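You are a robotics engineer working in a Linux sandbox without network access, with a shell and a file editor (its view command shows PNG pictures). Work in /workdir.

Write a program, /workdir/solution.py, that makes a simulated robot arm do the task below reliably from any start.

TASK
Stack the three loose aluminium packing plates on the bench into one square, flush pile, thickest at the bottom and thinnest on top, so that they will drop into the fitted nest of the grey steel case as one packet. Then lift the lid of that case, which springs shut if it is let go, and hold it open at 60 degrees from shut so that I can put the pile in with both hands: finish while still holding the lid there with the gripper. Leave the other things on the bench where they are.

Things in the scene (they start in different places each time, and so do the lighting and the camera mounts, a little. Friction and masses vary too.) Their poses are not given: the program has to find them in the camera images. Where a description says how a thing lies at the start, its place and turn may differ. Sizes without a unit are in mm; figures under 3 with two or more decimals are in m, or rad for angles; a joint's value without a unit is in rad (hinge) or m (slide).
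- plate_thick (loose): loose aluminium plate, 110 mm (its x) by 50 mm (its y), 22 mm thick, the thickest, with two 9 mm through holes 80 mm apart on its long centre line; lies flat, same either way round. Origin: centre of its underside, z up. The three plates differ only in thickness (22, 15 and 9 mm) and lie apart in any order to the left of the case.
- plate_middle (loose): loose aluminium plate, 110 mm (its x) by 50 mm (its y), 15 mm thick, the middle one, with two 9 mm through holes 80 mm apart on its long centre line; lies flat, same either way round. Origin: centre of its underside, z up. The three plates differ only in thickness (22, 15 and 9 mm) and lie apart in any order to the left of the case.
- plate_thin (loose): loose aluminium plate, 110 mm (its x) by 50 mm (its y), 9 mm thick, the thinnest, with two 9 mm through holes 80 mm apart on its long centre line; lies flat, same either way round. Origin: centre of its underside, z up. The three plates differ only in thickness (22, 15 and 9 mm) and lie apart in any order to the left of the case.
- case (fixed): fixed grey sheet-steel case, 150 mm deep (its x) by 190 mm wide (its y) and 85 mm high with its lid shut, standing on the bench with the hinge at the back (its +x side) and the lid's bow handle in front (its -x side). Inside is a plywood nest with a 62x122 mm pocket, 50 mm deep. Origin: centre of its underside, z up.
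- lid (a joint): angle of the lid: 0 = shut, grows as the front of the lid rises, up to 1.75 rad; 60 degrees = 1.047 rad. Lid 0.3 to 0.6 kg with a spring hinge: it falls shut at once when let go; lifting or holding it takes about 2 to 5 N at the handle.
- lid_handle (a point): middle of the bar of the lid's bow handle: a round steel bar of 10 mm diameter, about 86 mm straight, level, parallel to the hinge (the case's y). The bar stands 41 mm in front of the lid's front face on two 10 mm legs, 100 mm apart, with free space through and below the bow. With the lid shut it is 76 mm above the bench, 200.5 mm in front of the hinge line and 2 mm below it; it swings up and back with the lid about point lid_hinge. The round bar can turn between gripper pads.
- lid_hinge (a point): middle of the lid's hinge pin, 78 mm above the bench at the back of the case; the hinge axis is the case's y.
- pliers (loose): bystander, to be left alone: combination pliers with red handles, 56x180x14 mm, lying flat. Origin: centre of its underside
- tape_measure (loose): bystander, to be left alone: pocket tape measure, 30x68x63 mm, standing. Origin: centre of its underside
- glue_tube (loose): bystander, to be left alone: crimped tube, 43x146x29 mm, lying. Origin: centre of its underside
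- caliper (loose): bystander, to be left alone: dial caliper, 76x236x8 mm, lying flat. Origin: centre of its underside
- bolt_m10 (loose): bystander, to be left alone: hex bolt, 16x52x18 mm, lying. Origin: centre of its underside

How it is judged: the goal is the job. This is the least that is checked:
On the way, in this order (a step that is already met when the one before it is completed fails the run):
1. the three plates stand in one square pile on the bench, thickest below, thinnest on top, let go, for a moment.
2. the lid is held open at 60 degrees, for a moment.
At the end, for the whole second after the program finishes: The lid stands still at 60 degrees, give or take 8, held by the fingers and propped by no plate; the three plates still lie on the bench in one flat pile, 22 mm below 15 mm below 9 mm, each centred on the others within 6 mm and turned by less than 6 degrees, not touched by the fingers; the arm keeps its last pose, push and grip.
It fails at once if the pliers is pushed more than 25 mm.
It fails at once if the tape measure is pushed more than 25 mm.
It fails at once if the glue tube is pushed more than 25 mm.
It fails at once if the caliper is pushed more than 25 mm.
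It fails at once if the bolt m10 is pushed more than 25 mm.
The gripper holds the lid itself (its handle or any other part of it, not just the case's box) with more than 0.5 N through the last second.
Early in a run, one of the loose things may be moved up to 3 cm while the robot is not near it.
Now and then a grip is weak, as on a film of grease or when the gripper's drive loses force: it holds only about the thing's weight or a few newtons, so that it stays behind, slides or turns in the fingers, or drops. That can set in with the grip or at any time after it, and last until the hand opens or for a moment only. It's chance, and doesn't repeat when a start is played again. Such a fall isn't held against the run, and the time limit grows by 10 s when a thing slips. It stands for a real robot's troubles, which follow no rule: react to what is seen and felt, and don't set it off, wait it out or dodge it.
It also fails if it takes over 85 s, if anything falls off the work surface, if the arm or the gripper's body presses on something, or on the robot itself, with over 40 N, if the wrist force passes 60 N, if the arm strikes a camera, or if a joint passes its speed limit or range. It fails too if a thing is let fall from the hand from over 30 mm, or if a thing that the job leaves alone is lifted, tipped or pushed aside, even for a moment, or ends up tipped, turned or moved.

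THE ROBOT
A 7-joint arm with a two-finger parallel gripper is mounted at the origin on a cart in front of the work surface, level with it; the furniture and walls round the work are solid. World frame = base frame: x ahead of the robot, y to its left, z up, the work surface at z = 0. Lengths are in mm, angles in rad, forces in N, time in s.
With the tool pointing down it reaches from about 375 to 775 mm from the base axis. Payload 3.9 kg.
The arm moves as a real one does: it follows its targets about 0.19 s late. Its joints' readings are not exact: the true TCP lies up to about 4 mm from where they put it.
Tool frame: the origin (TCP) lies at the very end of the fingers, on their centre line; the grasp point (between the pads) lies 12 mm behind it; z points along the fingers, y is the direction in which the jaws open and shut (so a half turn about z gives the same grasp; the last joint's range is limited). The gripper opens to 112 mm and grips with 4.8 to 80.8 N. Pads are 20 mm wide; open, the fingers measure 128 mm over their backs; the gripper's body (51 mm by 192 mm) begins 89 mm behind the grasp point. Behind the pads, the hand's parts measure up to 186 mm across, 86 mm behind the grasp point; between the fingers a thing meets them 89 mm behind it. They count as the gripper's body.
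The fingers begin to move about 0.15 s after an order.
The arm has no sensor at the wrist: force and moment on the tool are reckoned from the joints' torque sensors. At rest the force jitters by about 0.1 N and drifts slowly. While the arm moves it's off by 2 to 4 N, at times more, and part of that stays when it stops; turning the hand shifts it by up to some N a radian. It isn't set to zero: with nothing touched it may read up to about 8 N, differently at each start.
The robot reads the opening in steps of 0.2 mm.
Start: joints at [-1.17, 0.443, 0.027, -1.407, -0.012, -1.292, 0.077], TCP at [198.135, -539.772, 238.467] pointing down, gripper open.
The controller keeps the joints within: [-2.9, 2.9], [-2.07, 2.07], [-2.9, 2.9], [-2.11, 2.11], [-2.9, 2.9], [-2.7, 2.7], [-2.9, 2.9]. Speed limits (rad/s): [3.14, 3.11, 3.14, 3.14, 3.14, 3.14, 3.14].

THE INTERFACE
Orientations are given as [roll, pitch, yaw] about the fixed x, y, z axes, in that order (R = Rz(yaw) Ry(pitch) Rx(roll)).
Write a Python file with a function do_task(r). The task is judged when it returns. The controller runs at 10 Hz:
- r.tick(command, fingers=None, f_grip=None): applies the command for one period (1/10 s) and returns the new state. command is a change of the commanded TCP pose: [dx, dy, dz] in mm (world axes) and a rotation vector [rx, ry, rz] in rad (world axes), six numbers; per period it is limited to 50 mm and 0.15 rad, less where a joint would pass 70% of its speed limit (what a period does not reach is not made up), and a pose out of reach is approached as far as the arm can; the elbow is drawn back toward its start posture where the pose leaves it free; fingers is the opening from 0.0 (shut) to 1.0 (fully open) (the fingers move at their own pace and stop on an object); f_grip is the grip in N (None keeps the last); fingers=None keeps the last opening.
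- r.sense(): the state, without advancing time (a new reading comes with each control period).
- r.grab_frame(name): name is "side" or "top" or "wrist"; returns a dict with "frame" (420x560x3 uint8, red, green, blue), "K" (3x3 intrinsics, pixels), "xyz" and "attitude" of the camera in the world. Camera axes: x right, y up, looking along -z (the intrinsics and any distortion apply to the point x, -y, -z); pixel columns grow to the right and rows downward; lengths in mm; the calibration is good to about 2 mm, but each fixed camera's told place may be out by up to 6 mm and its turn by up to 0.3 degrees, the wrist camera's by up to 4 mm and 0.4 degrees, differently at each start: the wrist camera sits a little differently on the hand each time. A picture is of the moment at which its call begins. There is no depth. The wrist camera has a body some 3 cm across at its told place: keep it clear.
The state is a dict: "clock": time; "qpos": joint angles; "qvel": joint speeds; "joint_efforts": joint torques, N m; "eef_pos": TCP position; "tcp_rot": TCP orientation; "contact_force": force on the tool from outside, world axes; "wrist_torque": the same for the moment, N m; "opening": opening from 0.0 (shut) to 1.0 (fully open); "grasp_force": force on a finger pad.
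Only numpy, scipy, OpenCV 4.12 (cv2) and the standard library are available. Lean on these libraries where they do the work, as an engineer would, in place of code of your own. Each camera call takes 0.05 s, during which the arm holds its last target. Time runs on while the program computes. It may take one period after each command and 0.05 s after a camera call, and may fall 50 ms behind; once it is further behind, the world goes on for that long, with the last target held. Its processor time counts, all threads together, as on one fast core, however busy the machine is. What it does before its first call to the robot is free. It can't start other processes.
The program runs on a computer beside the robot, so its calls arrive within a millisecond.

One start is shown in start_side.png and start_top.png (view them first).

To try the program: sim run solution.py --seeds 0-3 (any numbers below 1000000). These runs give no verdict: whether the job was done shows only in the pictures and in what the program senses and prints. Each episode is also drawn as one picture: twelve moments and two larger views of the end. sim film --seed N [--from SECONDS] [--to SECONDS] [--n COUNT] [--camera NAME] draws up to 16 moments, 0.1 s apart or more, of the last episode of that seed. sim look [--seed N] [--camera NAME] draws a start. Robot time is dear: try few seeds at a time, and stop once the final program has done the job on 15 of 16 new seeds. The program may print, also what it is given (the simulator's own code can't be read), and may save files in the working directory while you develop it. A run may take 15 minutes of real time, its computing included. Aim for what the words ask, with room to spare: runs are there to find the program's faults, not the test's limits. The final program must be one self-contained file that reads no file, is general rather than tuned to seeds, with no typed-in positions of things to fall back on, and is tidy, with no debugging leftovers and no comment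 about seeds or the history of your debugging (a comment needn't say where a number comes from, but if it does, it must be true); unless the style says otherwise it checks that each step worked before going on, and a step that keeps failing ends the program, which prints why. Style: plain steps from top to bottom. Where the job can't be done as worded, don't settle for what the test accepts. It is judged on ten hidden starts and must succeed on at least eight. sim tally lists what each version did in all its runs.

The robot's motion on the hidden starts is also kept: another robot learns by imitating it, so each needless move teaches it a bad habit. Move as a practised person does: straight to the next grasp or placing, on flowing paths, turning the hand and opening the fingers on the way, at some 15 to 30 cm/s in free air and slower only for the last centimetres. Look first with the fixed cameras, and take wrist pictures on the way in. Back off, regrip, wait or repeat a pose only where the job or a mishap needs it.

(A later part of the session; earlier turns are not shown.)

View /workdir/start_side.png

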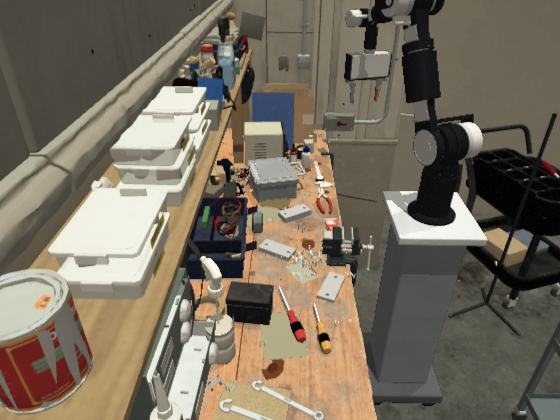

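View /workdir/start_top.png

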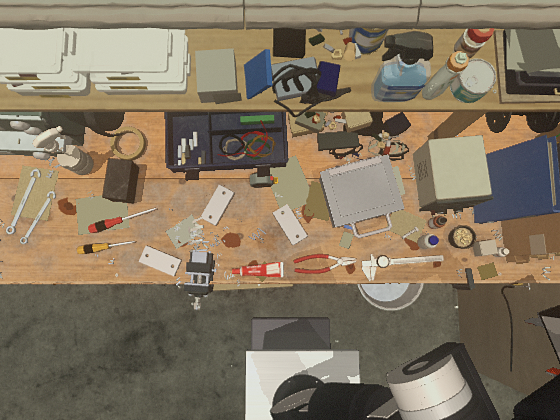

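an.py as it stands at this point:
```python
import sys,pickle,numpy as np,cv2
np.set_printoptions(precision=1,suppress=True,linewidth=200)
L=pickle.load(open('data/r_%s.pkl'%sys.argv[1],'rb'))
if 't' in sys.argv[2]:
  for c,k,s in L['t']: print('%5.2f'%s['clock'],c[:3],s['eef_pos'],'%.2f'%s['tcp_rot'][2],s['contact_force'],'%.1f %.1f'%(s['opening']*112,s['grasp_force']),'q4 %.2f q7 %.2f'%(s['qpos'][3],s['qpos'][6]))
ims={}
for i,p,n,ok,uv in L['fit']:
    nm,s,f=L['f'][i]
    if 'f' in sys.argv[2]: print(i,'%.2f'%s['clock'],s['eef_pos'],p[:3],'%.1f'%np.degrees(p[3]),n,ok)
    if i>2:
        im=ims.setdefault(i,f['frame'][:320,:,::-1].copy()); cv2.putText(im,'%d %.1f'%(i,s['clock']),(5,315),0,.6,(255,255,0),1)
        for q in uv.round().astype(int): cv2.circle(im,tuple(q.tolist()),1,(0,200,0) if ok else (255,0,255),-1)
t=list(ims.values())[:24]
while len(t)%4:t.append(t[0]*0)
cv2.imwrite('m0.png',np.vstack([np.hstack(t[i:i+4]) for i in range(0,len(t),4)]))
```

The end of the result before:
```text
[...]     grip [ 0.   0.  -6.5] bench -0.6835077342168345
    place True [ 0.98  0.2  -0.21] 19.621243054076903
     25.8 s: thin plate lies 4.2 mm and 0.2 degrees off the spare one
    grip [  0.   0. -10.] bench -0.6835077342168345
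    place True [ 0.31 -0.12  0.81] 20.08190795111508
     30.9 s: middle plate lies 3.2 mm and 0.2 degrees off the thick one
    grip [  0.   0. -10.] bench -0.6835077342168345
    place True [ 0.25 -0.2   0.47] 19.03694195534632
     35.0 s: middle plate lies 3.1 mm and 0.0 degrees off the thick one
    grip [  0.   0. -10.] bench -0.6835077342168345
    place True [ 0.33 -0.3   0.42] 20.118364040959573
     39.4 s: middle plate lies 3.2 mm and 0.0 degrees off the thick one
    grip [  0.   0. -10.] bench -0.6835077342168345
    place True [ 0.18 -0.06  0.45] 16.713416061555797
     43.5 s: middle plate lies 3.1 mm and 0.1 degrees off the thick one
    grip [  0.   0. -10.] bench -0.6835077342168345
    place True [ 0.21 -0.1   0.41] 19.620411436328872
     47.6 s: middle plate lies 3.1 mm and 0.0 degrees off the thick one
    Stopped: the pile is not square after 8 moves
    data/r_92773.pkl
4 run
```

```bash
cd /workdir; python3 an.py 80094 tf | sed -n '45,100p;235,300p' | cut -c1-110; cp m0.png m1.png; python3 an.py 92773 f | head -70
```

View /workdir/m0.png

```text
 4.92 [ 0.   0.  -8.1] [595.5 246.7  29.9] 1.77 [ 2.4 -4.6  0.2] 63.9 0.0 q4 -1.50 q7 -1.10
 5.02 [ 0.   0.  -4.5] [595.2 246.6  20.2] 1.77 [ 3.6 -4.7 -1. ] 63.9 0.0 q4 -1.51 q7 -1.10
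 5.12 [ 0.   0.  -1.3] [595.  246.6  13.1] 1.77 [ 1.4 -6.  -0. ] 63.9 0.0 q4 -1.51 q7 -1.11
 5.22 [0. 0. 0.] [594.6 246.5   8.9] 1.77 [ 2.7 -6.5 -0. ] 63.9 0.0 q4 -1.51 q7 -1.11
 5.32 [0. 0. 0.] [593.6 246.1   6.8] 1.77 [ 3.6 -6.8  0.3] 61.3 0.0 q4 -1.51 q7 -1.12
 5.42 [0. 0. 0.] [592.8 245.7   5.8] 1.77 [ 4.4 -6.7  0.2] 50.4 0.2 q4 -1.51 q7 -1.13
 5.52 [0. 0. 0.] [593.1 245.8   5.9] 1.77 [ 3.9 -6.7 -1.9] 49.7 35.0 q4 -1.50 q7 -1.13
 5.62 [0. 0. 0.] [594.  246.2   6.1] 1.77 [ 3.6 -6.3 -1.9] 49.7 35.0 q4 -1.50 q7 -1.14
 5.72 [0.  0.  3.4] [594.5 246.4   6.4] 1.77 [ 3.8 -6.  -2.4] 49.7 35.0 q4 -1.50 q7 -1.14
 5.82 [ 0.   0.  11.5] [595.1 246.9   7.3] 1.77 [ 2.3 -5.2 -2.6] 49.7 35.0 q4 -1.49 q7 -1.15
 5.92 [ 0.   0.  19.6] [594.1 246.8   9.8] 1.77 [ 1.7 -4.5 -3.3] 49.7 35.0 q4 -1.49 q7 -1.16
 6.02 [ 0.  0. 23.] [593.2 246.2  22. ] 1.77 [ 2.4 -3.5 -2.7] 49.7 35.0 q4 -1.48 q7 -1.16
 6.12 [-1.8  1.5 19.6] [594.6 246.6  42.3] 1.77 [ 2.6 -5.2 -1.5] 49.7 35.0 q4 -1.46 q7 -1.17
 6.22 [-6.4  5.2 11.5] [594.7 247.5  63.1] 1.78 [ 2.8 -4.  -2.4] 49.7 35.0 q4 -1.45 q7 -1.19
 6.32 [-11.6   9.5   3.4] [591.9 249.3  79.9] 1.80 [ 4.1 -4.5 -0.6] 49.7 35.0 q4 -1.44 q7 -1.21
 6.42 [-15.   12.3   0. ] [588.2 253.9  92.4] 1.85 [ 3.2 -4.1 -0.5] 49.7 35.0 q4 -1.44 q7 -1.25
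 6.52 [-15.5  12.7   0. ] [576.7 263.4  97.5] 1.93 [ 4.3 -4.6 -1.2] 49.7 35.0 q4 -1.46 q7 -1.30
 6.62 [-15.5  12.7   0. ] [560.1 275.2  98.7] 2.02 [ 2.9 -5.1 -1.1] 49.7 35.0 q4 -1.49 q7 -1.36
 6.72 [-15.5  12.7   0. ] [545.2 287.7  99.2] 2.12 [ 3.2 -3.4 -0.3] 49.7 35.0 q4 -1.52 q7 -1.43
 6.82 [-15.5  12.7   0. ] [529.9 300.3  99.4] 2.23 [ 4.  -2.4 -2.1] 49.7 35.0 q4 -1.55 q7 -1.50
 6.92 [-15.5  12.7   0. ] [514.6 313.   99.5] 2.34 [ 4.4 -2.1 -2.7] 49.7 35.0 q4 -1.57 q7 -1.57
 7.02 [-15.5  12.7  -1.8] [499.2 325.8  99.4] 2.44 [ 2.2 -2.9 -1. ] 49.7 35.0 q4 -1.60 q7 -1.63
 7.12 [-15.   12.3  -6. ] [484.  338.5  98.7] 2.55 [ 2.5 -2.8 -0.9] 49.7 35.0 q4 -1.62 q7 -1.70
 7.27 [-11.8   9.4 -10.2] [463.1 355.9  94.2] 2.69 [ 1.6 -3.2 -0.3] 49.7 35.0 q4 -1.65 q7 -1.79
 7.37 [ -7.1   5.  -12. ] [453.4 364.2  89.3] 2.76 [ 1.5 -2.5 -1. ] 49.7 35.0 q4 -1.67 q7 -1.83
 7.47 [ -3.    1.1 -10.2] [445.1 372.3  83.6] 2.83 [ 3.9 -1.1  0.2] 49.7 35.0 q4 -1.68 q7 -1.87
 7.57 [-1.2 -0.4 -6.9] [437.2 379.5  73.7] 2.87 [ 3.5 -0.3 -3.1] 49.7 35.0 q4 -1.70 q7 -1.89
 7.67 [-0.8 -0.2 -4.7] [432.3 380.4  62.4] 2.89 [ 1.6 -1.4 -1.2] 49.7 35.0 q4 -1.71 q7 -1.90
 7.77 [-0.2 -0.1 -4.6] [430.8 378.8  53.7] 2.90 [ 3.5 -2.8 -1.7] 49.7 35.0 q4 -1.72 q7 -1.91
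 7.87 [ 0.   0.  -4.8] [430.8 377.9  47.6] 2.91 [ 3.4 -1.3 -0.9] 49.7 35.0 q4 -1.72 q7 -1.92
 7.97 [ 0.   0.  -3.5] [430.  378.   42.3] 2.91 [ 1.8 -2.3 -0.5] 49.7 30.1 q4 -1.72 q7 -1.92
 8.07 [ 0.   0.  -1.9] [429.4 378.1  37.7] 2.91 [ 3.  -1.3 -0.5] 49.7 21.4 q4 -1.73 q7 -1.93
 8.17 [ 0.   0.  -1.3] [428.8 377.9  34.2] 2.91 [ 2.5 -0.7 -1.1] 49.7 21.3 q4 -1.73 q7 -1.94
 8.27 [ 0.   0.  -1.3] [428.1 377.5  31.7] 2.91 [ 2.6 -0.1 -0.5] 49.7 21.3 q4 -1.73 q7 -1.94
 8.37 [ 0.   0.  -1.3] [427.4 377.   29.8] 2.91 [ 3.1 -0.8 -0.9] 49.7 21.3 q4 -1.73 q7 -1.95
 8.47 [ 0.   0.  -1.3] [426.8 376.4  28. ] 2.91 [ 3.6 -0.8 -0.7] 49.7 21.3 q4 -1.72 q7 -1.95
 8.57 [ 0.   0.  -1.3] [427.6 377.   27.3] 2.91 [ 3.2 -1.4  3.6] 49.7 21.3 q4 -1.72 q7 -1.96
 8.67 [ 0.  0. -1.] [428.2 377.7  26.5] 2.91 [ 2.8 -1.2  2.9] 49.7 21.3 q4 -1.72 q7 -1.96
 8.77 [ 0.   0.  -0.6] [428.4 377.9  25.3] 2.91 [ 3.3 -2.1  3.1] 49.7 21.3 q4 -1.72 q7 -1.97
 8.87 [ 0.   0.  -0.2] [428.5 378.   24.4] 2.91 [ 3.8 -2.5  2.8] 49.7 21.3 q4 -1.71 q7 -1.97
 8.97 [0. 0. 0.] [428.6 378.1  23.9] 2.91 [ 3.5 -3.2  2.5] 49.7 21.3 q4 -1.71 q7 -1.98
 9.07 [0. 0. 0.] [428.6 378.3  23.6] 2.91 [ 4.  -2.5  0.5] 52.6 0.0 q4 -1.71 q7 -1.98
 9.17 [0. 0. 0.] [428.5 378.4  23.5] 2.91 [ 4.3 -2.8  0.6] 63.5 0.0 q4 -1.71 q7 -1.99
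 9.27 [0.  0.  3.6] [428.6 378.4  23.6] 2.91 [ 4.3 -2.9  0.7] 70.8 0.0 q4 -1.71 q7 -1.99
 9.37 [ 0.   0.  12.1] [429.1 379.1  24.4] 2.91 [ 3.8 -3.   0.7] 71.7 0.0 q4 -1.70 q7 -2.00
 9.47 [ 0.   0.  20.7] [427.7 378.   27.5] 2.91 [ 3.3 -2.5  0.1] 72.0 0.0 q4 -1.70 q7 -2.00
 9.57 [ 0.   0.  24.3] [427.4 377.4  40.9] 2.91 [ 2.9 -2.8 -1.4] 72.0 0.0 q4 -1.69 q7 -2.01
 9.72 [ 0.4 -1.2 20.7] [429.  378.7  69.7] 2.91 [ 2.1 -2.   0.5] 72.0 0.0 q4 -1.66 q7 -2.02
 9.82 [ 1.3 -4.2 12.1] [429.  378.2  86.1] 2.90 [ 3.1 -0.5  0. ] 69.4 0.0 q4 -1.65 q7 -2.02
 9.92 [ 2.3 -7.5  3.6] [429.8 376.2 101.3] 2.88 [ 2.4 -1.8  1.4] 64.6 0.0 q4 -1.64 q7 -2.01
10.02 [ 2.9 -9.7  0. ] [431.4 371.3 112. ] 2.83 [ 2.6 -1.3  0.6] 64.2 0.0 q4 -1.63 q7 -1.98
10.12 [  3.  -10.1   0. ] [433.7 363.8 116.8] 2.75 [ 3.1 -0.9  0.7] 63.9 0.0 q4 -1.63 q7 -1.93
10.22 [  3.  -10.1   0. ] [437.3 355.5 119.2] 2.65 [ 2.9 -1.5  2. ] 63.9 0.0 q4 -1.63 q7 -1.86
10.32 [  3.  -10.1   0. ] [441.  346.3 120.8] 2.55 [ 3.  -1.5 -0.1] 63.9 0.0 q4 -1.63 q7 -1.79
10.42 [  3.  -10.1   0. ] [443.3 335.7 121.1] 2.45 [ 2.6 -2.  -0.6] 63.9 0.0 q4 -1.63 q7 -1.72
10.52 [  3.  -10.1   0. ] [446.2 325.7 121.1] 2.34 [ 3.4 -1.7  0.7] 63.9 0.0 q4 -1.64 q7 -1.64
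2 0.15 [ 198.1 -539.4  237.8] [ 609.5 -156.4   85. ] 6.7 56 True
2 0.15 [ 198.1 -539.4  237.8] [489.9 172.2  15. ] 42.2 72 True
2 0.15 [ 198.1 -539.4  237.8] [596.4 248.   15. ] 100.9 72 True
2 0.15 [ 198.1 -539.4  237.8] [432.9 381.6  15. ] 166.1 72 True
3 3.57 [567.2 150.5 194.9] [594.7 246.7  16. ] 101.3 63 True
3 3.57 [567.2 150.5 194.9] [594.7 246.7  16. ] 101.3 62 True
4 3.92 [587.3 222.5 145.8] [595.1 247.   16.1] 101.5 70 True
4 3.92 [587.3 222.5 145.8] [595.1 247.   16.1] 101.5 70 True
5 7.17 [476.5 344.9  97.6] [484.7 337.8 107.5] 145.6 20 True
5 7.17 [476.5 344.9  97.6] [428.8 378.5  22.4] 166.4 36 True
5 7.17 [476.5 344.9  97.6] [428.5 378.6  22.4] 166.5 42 True
6 9.62 [427.9 377.8  50.6] [427.8 378.9  37.7] 166.5 38 True
6 9.62 [427.9 377.8  50.6] [427.8 378.9  37.7] 166.5 38 True
6 9.62 [427.9 377.8  50.6] [427.8 378.8  37.7] 166.4 39 True
6 9.62 [427.9 377.8  50.6] [424.  379.8  37.6] 166.6 25 False
7 11.87 [487.4 195.9 110.9] [490.  171.8   9.5] 41.3 6 False
7 11.87 [487.4 195.9 110.9] [506.5 169.9   9.4] 43.0 52 True
8 14.82 [467.6 273.3  96.8] [471.9 260.7 101.7] 17.5 23 True
8 14.82 [467.6 273.3  96.8] [428.3 379.   37. ] 166.1 21 True
8 14.82 [467.6 273.3  96.8] [428.  377.7  37.1] 167.7 20 True
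8 14.82 [467.6 273.3  96.8] [432.1 377.1  37. ] 168.1 14 False
8 14.82 [467.6 273.3  96.8] [423.4 379.1  37. ] 167.8 9 False
9 17.12 [426.6 376.9  64.9] [428.6 378.7  46.2] -13.7 25 True
9 17.12 [426.6 376.9  64.9] [446.3 373.8  46.2] -14.3 16 False
9 17.12 [426.6 376.9  64.9] [444.1 374.2  46. ] -15.1 16 False
9 17.12 [426.6 376.9  64.9] [443.9 374.2  46. ] -15.1 18 False
10 19.37 [ 487.5 -125.3  134.1] [ 610.1 -160.1   84.6] 7.7 40 True
2 0.15 [ 198.1 -539.4  237.8] [ 596.2 -118.1   85. ] 9.2 47 True
2 0.15 [ 198.1 -539.4  237.8] [491.9 139.3  15. ] 164.4 72 True
2 0.15 [ 198.1 -539.4  237.8] [564.  279.4  15. ] 12.9 72 True
2 0.15 [ 198.1 -539.4  237.8] [440.3 352.4  15. ] 77.5 60 True
3 3.25 [490.1  88.2 126.6] [490.6 142.5  16.1] 165.3 38 True
3 3.25 [490.1  88.2 126.6] [490.5 142.6  15.7] 165.3 52 True
4 8.50 [460.7 436.5 129.9] [459.9 433.4 138.4] -102.5 21 True
4 8.50 [460.7 436.5 129.9] [440.2 349.7  21.9] 76.4 7 False
4 8.50 [460.7 436.5 129.9] [436.6 358.9  21.9] 78.9 25 False
5 9.55 [536.4 372.7 128.4] [535.3 371.4 136.3] -102.5 26 True
5 9.55 [536.4 372.7 128.4] [439.4 349.9  21.4] 78.3 7 False
5 9.55 [536.4 372.7 128.4] [435.4 356.1  21.5] 78.9 54 True
6 12.20 [433.2 355.8  54.8] [435.4 355.3  36.3] -101.2 20 False
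6 12.20 [433.2 355.8  54.8] [427.9 322.5  36.5] -102.8 11 False
6 12.20 [433.2 355.8  54.8] [428.8 325.4  36.5] -102.5 12 False
6 12.20 [433.2 355.8  54.8] [426.5 318.   36.4] -103.4 12 False
7 12.65 [435.8 357.4 107.5] [437.4 360.8  26.2] 77.0 24 False
7 12.65 [435.8 357.4 107.5] [442.3 388.7  34.9] 78.5 19 False
7 12.65 [435.8 357.4 107.5] [435.3 355.2  37.4] 78.6 47 True
7 12.65 [435.8 357.4 107.5] [440.2 378.6  35.6] 78.4 20 False
8 13.48 [463.  341.5 111.9] [564.3 281.2   8.5] 13.7 37 False
8 13.48 [463.  341.5 111.9] [548.  277.3   8.5] 13.7 65 True
9 14.63 [529.3 293.7 116.3] [549.1 276.4   8.8] 13.6 60 True
9 14.63 [529.3 293.7 116.3] [549.1 276.5   8.8] 13.6 60 True
10 17.98 [487.3 317.7  95.6] [495.  314.9 101.6] 45.9 23 True
10 17.98 [487.3 317.7  95.6] [436.1 355.2  37.4] 78.5 12 False
10 17.98 [487.3 317.7  95.6] [438.2 354.8  37.3] 78.4 27 True
10 17.98 [487.3 317.7  95.6] [438.1 354.8  37.4] 78.3 24 True
10 17.98 [487.3 317.7  95.6] [438.7 357.9  37.3] 78.2 15 False
11 20.23 [436.4 351.6  62.4] [437.7 354.2  46. ] 78.7 30 False
11 20.23 [436.4 351.6  62.4] [438.2 356.4  46. ] 78.6 27 False
11 20.23 [436.4 351.6  62.4] [437.7 354.2  46. ] 78.7 30 False
11 20.23 [436.4 351.6  62.4] [438.6 358.6  46. ] 78.8 35 True
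12 20.38 [437.6 352.6  85.5] [438.6 358.5  45.8] 78.7 39 True
12 20.38 [437.6 352.6  85.5] [438.3 356.6  45.8] 78.7 30 True
12 20.38 [437.6 352.6  85.5] [437.6 353.7  45.7] 78.6 31 True
12 20.38 [437.6 352.6  85.5] [438.6 358.5  45.8] 78.7 38 True
13 22.93 [487.8 326.5  99. ] [482.4 330.6 104.6] 51.9 7 False
13 22.93 [487.8 326.5  99. ] [566.6 282.2   0. ] 13.0 4 False
13 22.93 [487.8 326.5  99. ] [588.  236.5   0. ] 1.2 8 False
14 25.88 [561.  278.4  36.3] [561.2 278.6   8.8] 12.7 39 True
14 25.88 [561.  278.4  36.3] [561.2 278.6   8.8] 12.7 43 True
15 27.03 [472.7 332.  120.2] [438.2 355.5  37.3] 78.3 42 True
15 27.03 [472.7 332.  120.2] [438.2 355.5  37.3] 78.3 43 True
15 27.03 [472.7 332.  120.2] [438.2 355.5  37.3] 78.4 42 True
15 27.03 [472.7 332.  120.2] [438.9 359.1  37.3] 78.3 20 False
16 30.98 [433.8 353.3  54.4] [436.5 356.5  36.6] 79.2 27 False
16 30.98 [433.8 353.3  54.4] [437.  358.9  36.7] 79.1 33 True
16 30.98 [433.8 353.3  54.4] [436.5 356.5  36.7] 79.1 27 False
16 30.98 [433.8 353.3  54.4] [437.3 360.7  36.7] 79.0 24 False
17 31.33 [436.6 357.1 100.9] [436.9 358.6  36.9] 79.1 43 True
17 31.33 [436.6 357.1 100.9] [436.9 358.6  36.9] 79.1 43 True
17 31.33 [436.6 357.1 100.9] [436.5 356.2  36.9] 79.2 40 True
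17 31.33 [436.6 357.1 100.9] [437.3 360.3  36.9] 79.1 32 False
18 35.08 [433.6 353.8  54.6] [436.  354.3  36.6] 78.9 23 False
18 35.08 [433.6 353.8  54.6] [437.  358.7  36.7] 78.9 36 True
18 35.08 [433.6 353.8  54.6] [436.  354.3  36.7] 78.9 24 False
18 35.08 [433.6 353.8  54.6] [437.5 361.6  36.7] 78.8 24 False
19 35.43 [436.6 356.7 101.1] [437.  358.7  37. ] 78.9 41 True
19 35.43 [436.6 356.7 101.1] [436.1 354.3  36.9] 78.9 36 False
19 35.43 [436.6 356.7 101.1] [436.  353.8  36.9] 78.9 42 True
19 35.43 [436.6 356.7 101.1] [437.  358.7  37. ] 78.9 41 True
20 39.48 [433.8 353.4  54.6] [436.3 355.7  36.6] 78.8 30 True
20 39.48 [433.8 353.4  54.6] [437.  358.9  36.6] 78.9 35 True
20 39.48 [433.8 353.4  54.6] [436.3 355.7  36.6] 78.9 31 True
20 39.48 [433.8 353.4  54.6] [437.4 360.9  36.6] 78.9 28 False
21 39.83 [436.6 356.7 101.1] [437.  358.4  36.9] 78.7 43 True
21 39.83 [436.6 356.7 101.1] [436.4 355.4  36.8] 78.8 42 True
21 39.83 [436.6 356.7 101.1] [436.3 355.2  36.8] 78.7 41 True
21 39.83 [436.6 356.7 101.1] [437.  358.5  36.9] 78.7 43 True
```

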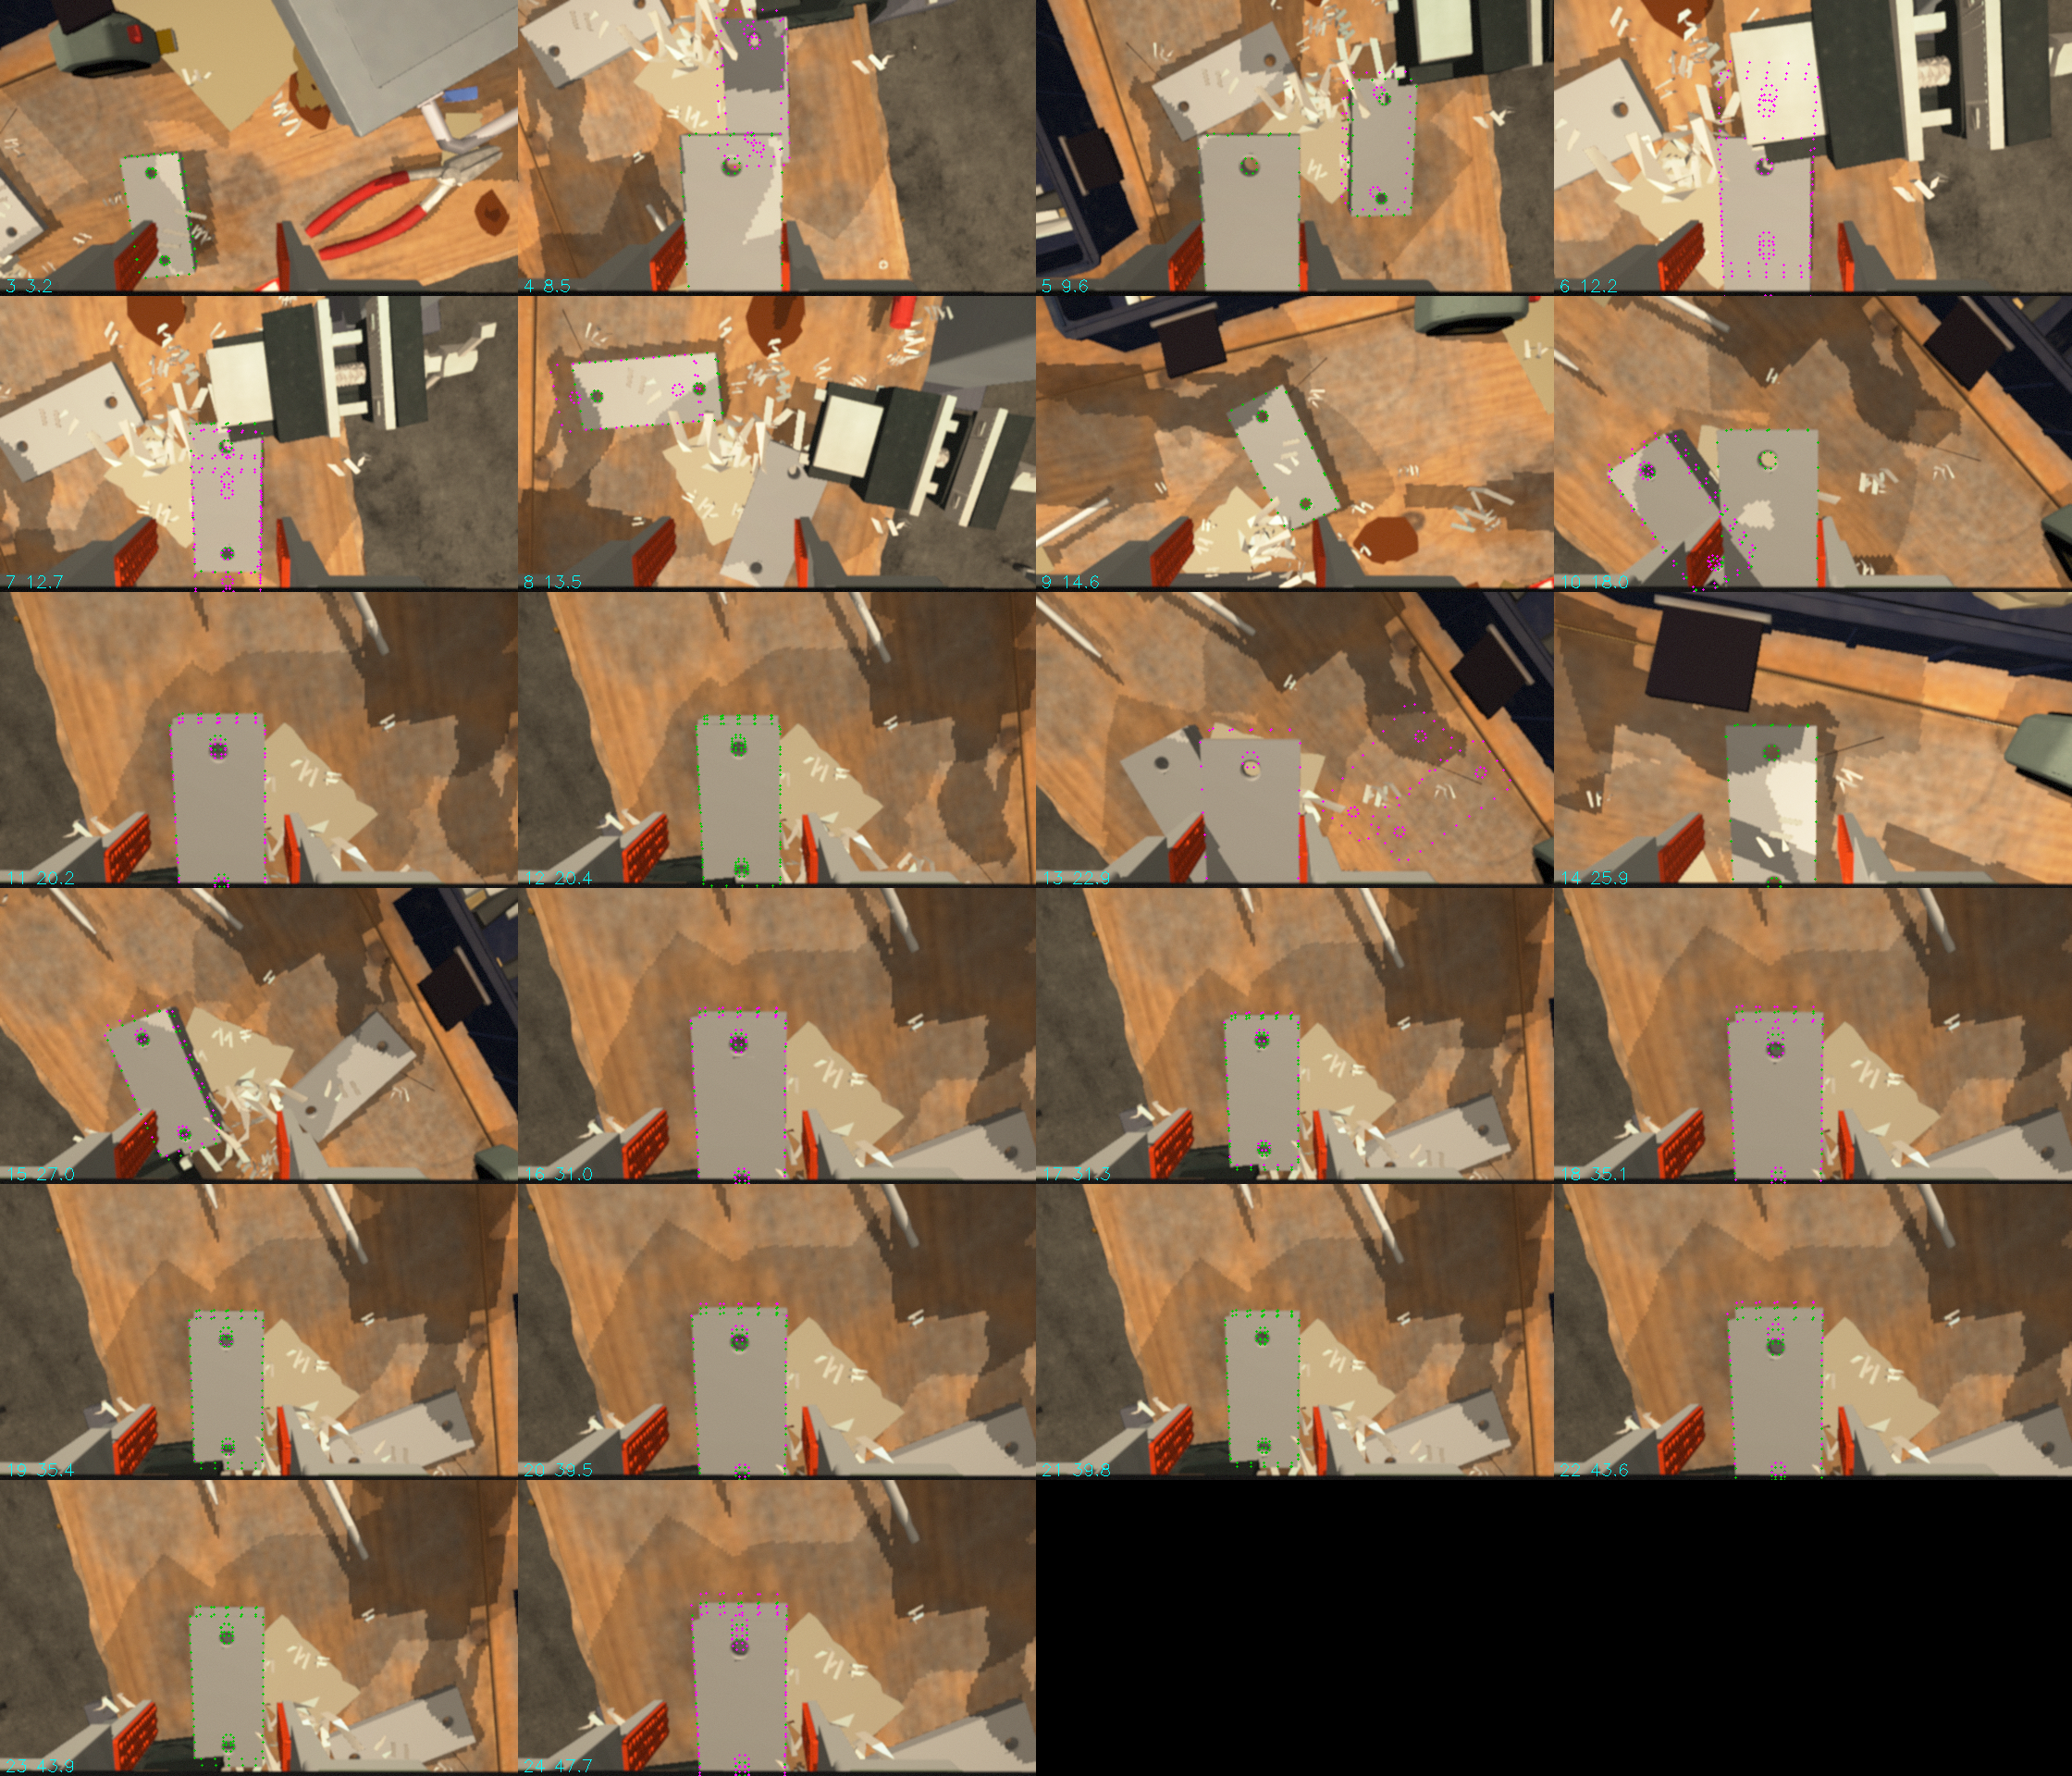

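```bash
cd /workdir; cat > pk.py <<'E'
import sys,pickle,numpy as np
np.set_printoptions(precision=1,suppress=True,linewidth=200)
for n in sys.argv[1:]:
    L=pickle.load(open('data/r_%s.pkl'%n,'rb'));T=L['t'];F=np.array([s['contact_force'] for _,_,s in T])
    d=np.linalg.norm(F-np.array([np.median(F[max(0,i-25):i+1],0) for i in range(len(F))]),axis=1)
    print(n)
    for i in np.nonzero(d>19)[0]: s=T[i][2];print('  %.2f'%s['clock'],s['eef_pos'],F[i],round(s['opening']*112,1),round(s['grasp_force']))
E
python3 pk.py 80094 85710 91741 92773 98697 81279 90574; python3 an.py 80094 t | tail -45 | cut -c1-100
```

```text
80094
  13.47 [506.7 169.4   3.2] [-7.  -4.3 33.2] 49.5 35
  13.57 [507.1 169.3   3.2] [-7.3 -5.3 36.6] 49.5 35
  13.67 [507.2 169.3   3.2] [-6.1 -5.5 33.4] 49.5 35
  16.47 [428.8 379.1  40.3] [-9.5 -4.8 48. ] 49.5 35
85710
  13.22 [534.9 116.    4.2] [-6.5 -0.5 18.8] 49.5 35
  13.32 [535.1 116.    4.1] [-8.3  0.1 25.5] 49.5 35
  16.27 [449.3 359.8  41.4] [-0.7 -2.5 19.4] 49.5 35
  22.52 [ 482.9 -203.2  155.1] [ 21.5  -6.6 -18.4] 8.8 16
  22.62 [ 489.8 -203.1  165.3] [ 19.3  -6.6 -19.9] 8.8 16
  22.73 [ 496.8 -202.9  174.7] [ 18.4  -6.3 -19.5] 8.8 16
  22.82 [ 504.  -202.8  183.5] [ 14.6  -5.6 -19.5] 8.8 16
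91741
  8.66 [535.4 153.1  26.4] [-1.8 -2.4 27.7] 49.7 35
  15.11 [536.4 153.4  40.3] [-4.2 -2.8 21.4] 49.5 35
92773
  11.55 [436.8 357.   28. ] [-4.3 -3.6 16.6] 49.7 35
  25.13 [565.2 280.2   3.1] [-11.7   4.8  18.2] 49.5 35
  25.23 [565.6 280.2   3.1] [-12.3   4.4  28.3] 49.5 35
  25.43 [565.  278.3   1.6] [-10.6  -6.3  15.5] 63.0 7
  25.53 [565.7 274.5   1.8] [-12.2  -4.9  20.1] 70.6 9
  30.23 [435.5 354.8  27.9] [-15.2   1.9  17.4] 49.7 35
  30.33 [435.5 354.8  27.9] [-15.8   1.9  21.8] 49.7 35
  38.73 [435.7 355.7  27.9] [-14.8   0.3  17.8] 49.7 35
  46.93 [435.5 355.5  27.9] [-14.8   2.7  17.6] 49.7 35
  47.03 [435.6 355.5  27.9] [-15.3   1.6  17.6] 49.7 35
98697
  12.13 [531.2 172.7   6. ] [-5.  -7.3 20.1] 49.0 35
  12.23 [531.4 172.6   5.9] [-6.8 -7.2 26.7] 49.0 35
81279
90574
  7.67 [442.2 298.4  31.5] [-1.1  4.3 18.4] 49.5 35
  7.78 [442.1 298.4  31.4] [-0.8  4.5 22. ] 49.5 35
  11.32 [513.7 219.4   6.3] [-3.2  1.  21.3] 49.0 35
  14.03 [442.7 299.3  43.4] [-4.   4.6 19.7] 49.0 35
  14.13 [442.6 299.4  43.3] [-3.7  4.9 26.5] 49.0 35
  20.28 [ 524.3 -139.1  191.2] [ 11.8   1.6 -19.2] 9.0 17
  20.38 [ 532.5 -138.3  200. ] [ 11.8  -2.7 -20. ] 9.2 17
19.77 [ 0.2 -1.6 -3.3] [ 492.  -170.   124.3] -1.45 [-1.9 -0.7 -1.2] 34.1 0.0 q4 -1.65 q7 1.01
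19.87 [ 0.2 -1.  -4.8] [ 494.8 -171.8  119.7] -1.45 [-0.5 -0.5  1.1] 34.1 0.0 q4 -1.65 q7 1.01
19.97 [ 0.  -0.3 -8.7] [ 497.4 -174.3  115.9] -1.44 [ 0.5 -0.6  0.7] 34.1 0.0 q4 -1.65 q7 1.01
20.07 [  0.    0.  -11.3] [ 497.1 -175.4  109.1] -1.44 [-0.3 -2.8  1.6] 34.1 0.0 q4 -1.66 q7 1.01
20.17 [  0.    0.  -11.7] [ 496.5 -175.8   99.5] -1.44 [ 0.3 -1.5  0.4] 34.1 0.0 q4 -1.67 q7 1.01
20.27 [  0.    0.  -11.3] [ 496.  -175.9   88.4] -1.44 [-0.1 -0.8  0.5] 34.1 0.0 q4 -1.69 q7 1.01
20.37 [ 0.   0.  -8.7] [ 495.6 -175.9   77. ] -1.44 [ 0.4 -1.8  0.3] 34.1 0.0 q4 -1.70 q7 1.01
20.47 [ 0.   0.  -4.8] [ 495.3 -175.9   66.7] -1.44 [-0.4 -0.8  1.1] 34.1 0.0 q4 -1.71 q7 1.01
20.57 [ 0.   0.  -1.4] [ 495.  -176.    59.1] -1.43 [-0.7 -0.5  0.3] 34.1 0.0 q4 -1.72 q7 1.01
20.67 [0. 0. 0.] [ 495.  -176.    54.8] -1.43 [-2.  -0.7 -0.2] 34.1 0.0 q4 -1.72 q7 1.01
20.77 [0. 0. 0.] [ 495.1 -176.1   53.1] -1.44 [-1.5 -0.7  0.1] 34.1 0.0 q4 -1.72 q7 1.02
20.87 [0. 0. 0.] [ 495.  -176.1   52. ] -1.44 [-0.6 -1.  -0.4] 31.3 0.0 q4 -1.73 q7 1.02
20.97 [0. 0. 0.] [ 494.7 -176.    50.9] -1.44 [-0.5 -1.  -0.7] 20.4 0.0 q4 -1.73 q7 1.03
21.07 [0. 0. 0.] [ 494.8 -175.9   50.1] -1.44 [ 2.7 -1.3  1.7] 8.8 17.0 q4 -1.73 q7 1.03
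21.17 [0. 0. 0.] [ 494.7 -175.9   49.7] -1.44 [ 1.3 -1.2  1. ] 8.8 16.0 q4 -1.73 q7 1.04
21.27 [-0.  -0.   0.5] [ 494.8 -175.9   50.3] -1.44 [ 1.3 -1.5 -2.1] 8.8 16.0 q4 -1.73 q7 1.04
21.37 [0. 0. 2.] [ 494.8 -175.9   51.1] -1.44 [ 1.4 -1.5 -3.7] 8.8 16.0 q4 -1.73 q7 1.04
21.47 [0.1 0.  4.3] [ 494.9 -176.    52.4] -1.44 [-2.6 -0.4 -3.9] 8.8 16.0 q4 -1.74 q7 1.05
21.57 [0.4 0.  6.8] [ 494.9 -176.    55.3] -1.44 [-1.8 -0.4 -4.3] 8.8 16.0 q4 -1.74 q7 1.05
21.67 [0.9 0.1 9.2] [ 495.1 -176.    60.2] -1.44 [ 0.8 -0.7 -3.6] 8.8 16.0 q4 -1.74 q7 1.05
21.77 [ 1.7  0.2 11.1] [ 495.6 -175.9   67.3] -1.44 [ 4.1 -1.5 -2.3] 8.8 16.0 q4 -1.74 q7 1.06
21.87 [ 2.6  0.3 12. ] [ 496.6 -175.7   76.7] -1.44 [ 3.5 -2.5 -5.1] 8.8 16.0 q4 -1.74 q7 1.06
21.97 [ 3.3  0.4 12. ] [ 498.5 -175.5   87.9] -1.44 [ 2.5 -1.7 -5.8] 8.8 16.0 q4 -1.73 q7 1.06
22.07 [ 4.   0.5 11.9] [ 501.2 -175.1   99.9] -1.44 [ 2.7 -0.3 -4.1] 8.8 16.0 q4 -1.73 q7 1.06
22.17 [ 4.7  0.6 11.7] [ 504.6 -174.7  111.8] -1.43 [ 2.5  2.6 -6.3] 8.8 15.9 q4 -1.73 q7 1.06
22.27 [ 5.4  0.7 11.4] [ 508.8 -174.2  123.5] -1.43 [ 2.  -0.7 -5.8] 8.8 16.0 q4 -1.72 q7 1.05
22.37 [ 6.   0.8 11.1] [ 513.7 -173.5  135.1] -1.44 [ 1.8  0.4 -6.2] 8.8 16.0 q4 -1.72 q7 1.05
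22.47 [ 6.7  0.9 10.8] [ 519.2 -172.8  146.4] -1.44 [ 2.9  0.3 -6.4] 8.8 16.0 q4 -1.71 q7 1.04
22.57 [ 7.3  1.  10.4] [ 525.3 -171.9  157.5] -1.44 [  6.9  -1.1 -10.2] 8.8 16.4 q4 -1.71 q7 1.04
22.67 [8.  1.1 9.8] [ 532.3 -170.9  168.2] -1.44 [ 10.2  -2.4 -12.6] 8.8 16.6 q4 -1.70 q7 1.03
22.77 [8.7 1.2 9.3] [ 539.6 -169.9  178.1] -1.44 [  9.6  -2.4 -12.2] 8.8 16.9 q4 -1.70 q7 1.02
22.87 [9.2 1.2 8.8] [ 547.3 -168.8  187.5] -1.44 [ 10.6  -2.7 -13.3] 9.0 17.0 q4 -1.70 q7 1.02
22.97 [9.5 1.3 8.1] [ 555.4 -167.7  196.3] -1.44 [  9.   -3.5 -14.7] 9.0 17.1 q4 -1.69 q7 1.01
23.07 [9.1 1.2 6.9] [ 563.6 -166.6  204.5] -1.44 [  8.1  -2.8 -14. ] 9.0 16.9 q4 -1.69 q7 1.00
23.17 [7.8 1.1 5.3] [ 571.7 -165.5  212.1] -1.44 [  4.1  -3.1 -11.9] 9.2 16.5 q4 -1.69 q7 0.99
23.27 [5.9 0.8 3.7] [ 579.8 -164.4  218.8] -1.44 [-0.6 -1.3 -6.1] 9.5 16.3 q4 -1.69 q7 0.97
23.37 [3.6 0.5 2.4] [ 587.7 -163.4  224.9] -1.44 [-6.  -1.   0.2] 9.5 16.0 q4 -1.69 q7 0.96
23.47 [1.7 0.2 1.1] [ 594.3 -162.5  229.2] -1.44 [-4.9 -1.4  0. ] 9.5 16.0 q4 -1.69 q7 0.96
23.57 [0.5 0.1 0.3] [ 598.5 -162.   231.6] -1.44 [-5.2  0.4 -0.2] 9.5 16.0 q4 -1.69 q7 0.95
23.67 [0. 0. 0.] [ 600.9 -161.6  232.9] -1.44 [-6.   0.6 -0.1] 9.5 16.0 q4 -1.69 q7 0.95
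23.77 [0. 0. 0.] [ 602.1 -161.5  233.6] -1.44 [-4.8  0.1 -0.1] 9.5 16.0 q4 -1.69 q7 0.95
23.87 [0. 0. 0.] [ 602.7 -161.4  233.9] -1.44 [-4.8  0.5  0.8] 9.5 16.1 q4 -1.69 q7 0.95
23.97 [0. 0. 0.] [ 603.2 -161.4  234.2] -1.44 [-4.5 -0.1  0. ] 9.5 16.1 q4 -1.69 q7 0.95
24.07 [0. 0. 0.] [ 603.6 -161.3  234.4] -1.44 [-4.4 -0.5 -0.4] 9.5 16.1 q4 -1.69 q7 0.95
24.17 [0. 0. 0.] [ 603.9 -161.3  234.6] -1.43 [-3.6 -0.3 -1.4] 9.5 16.1 q4 -1.69 q7 0.95
```

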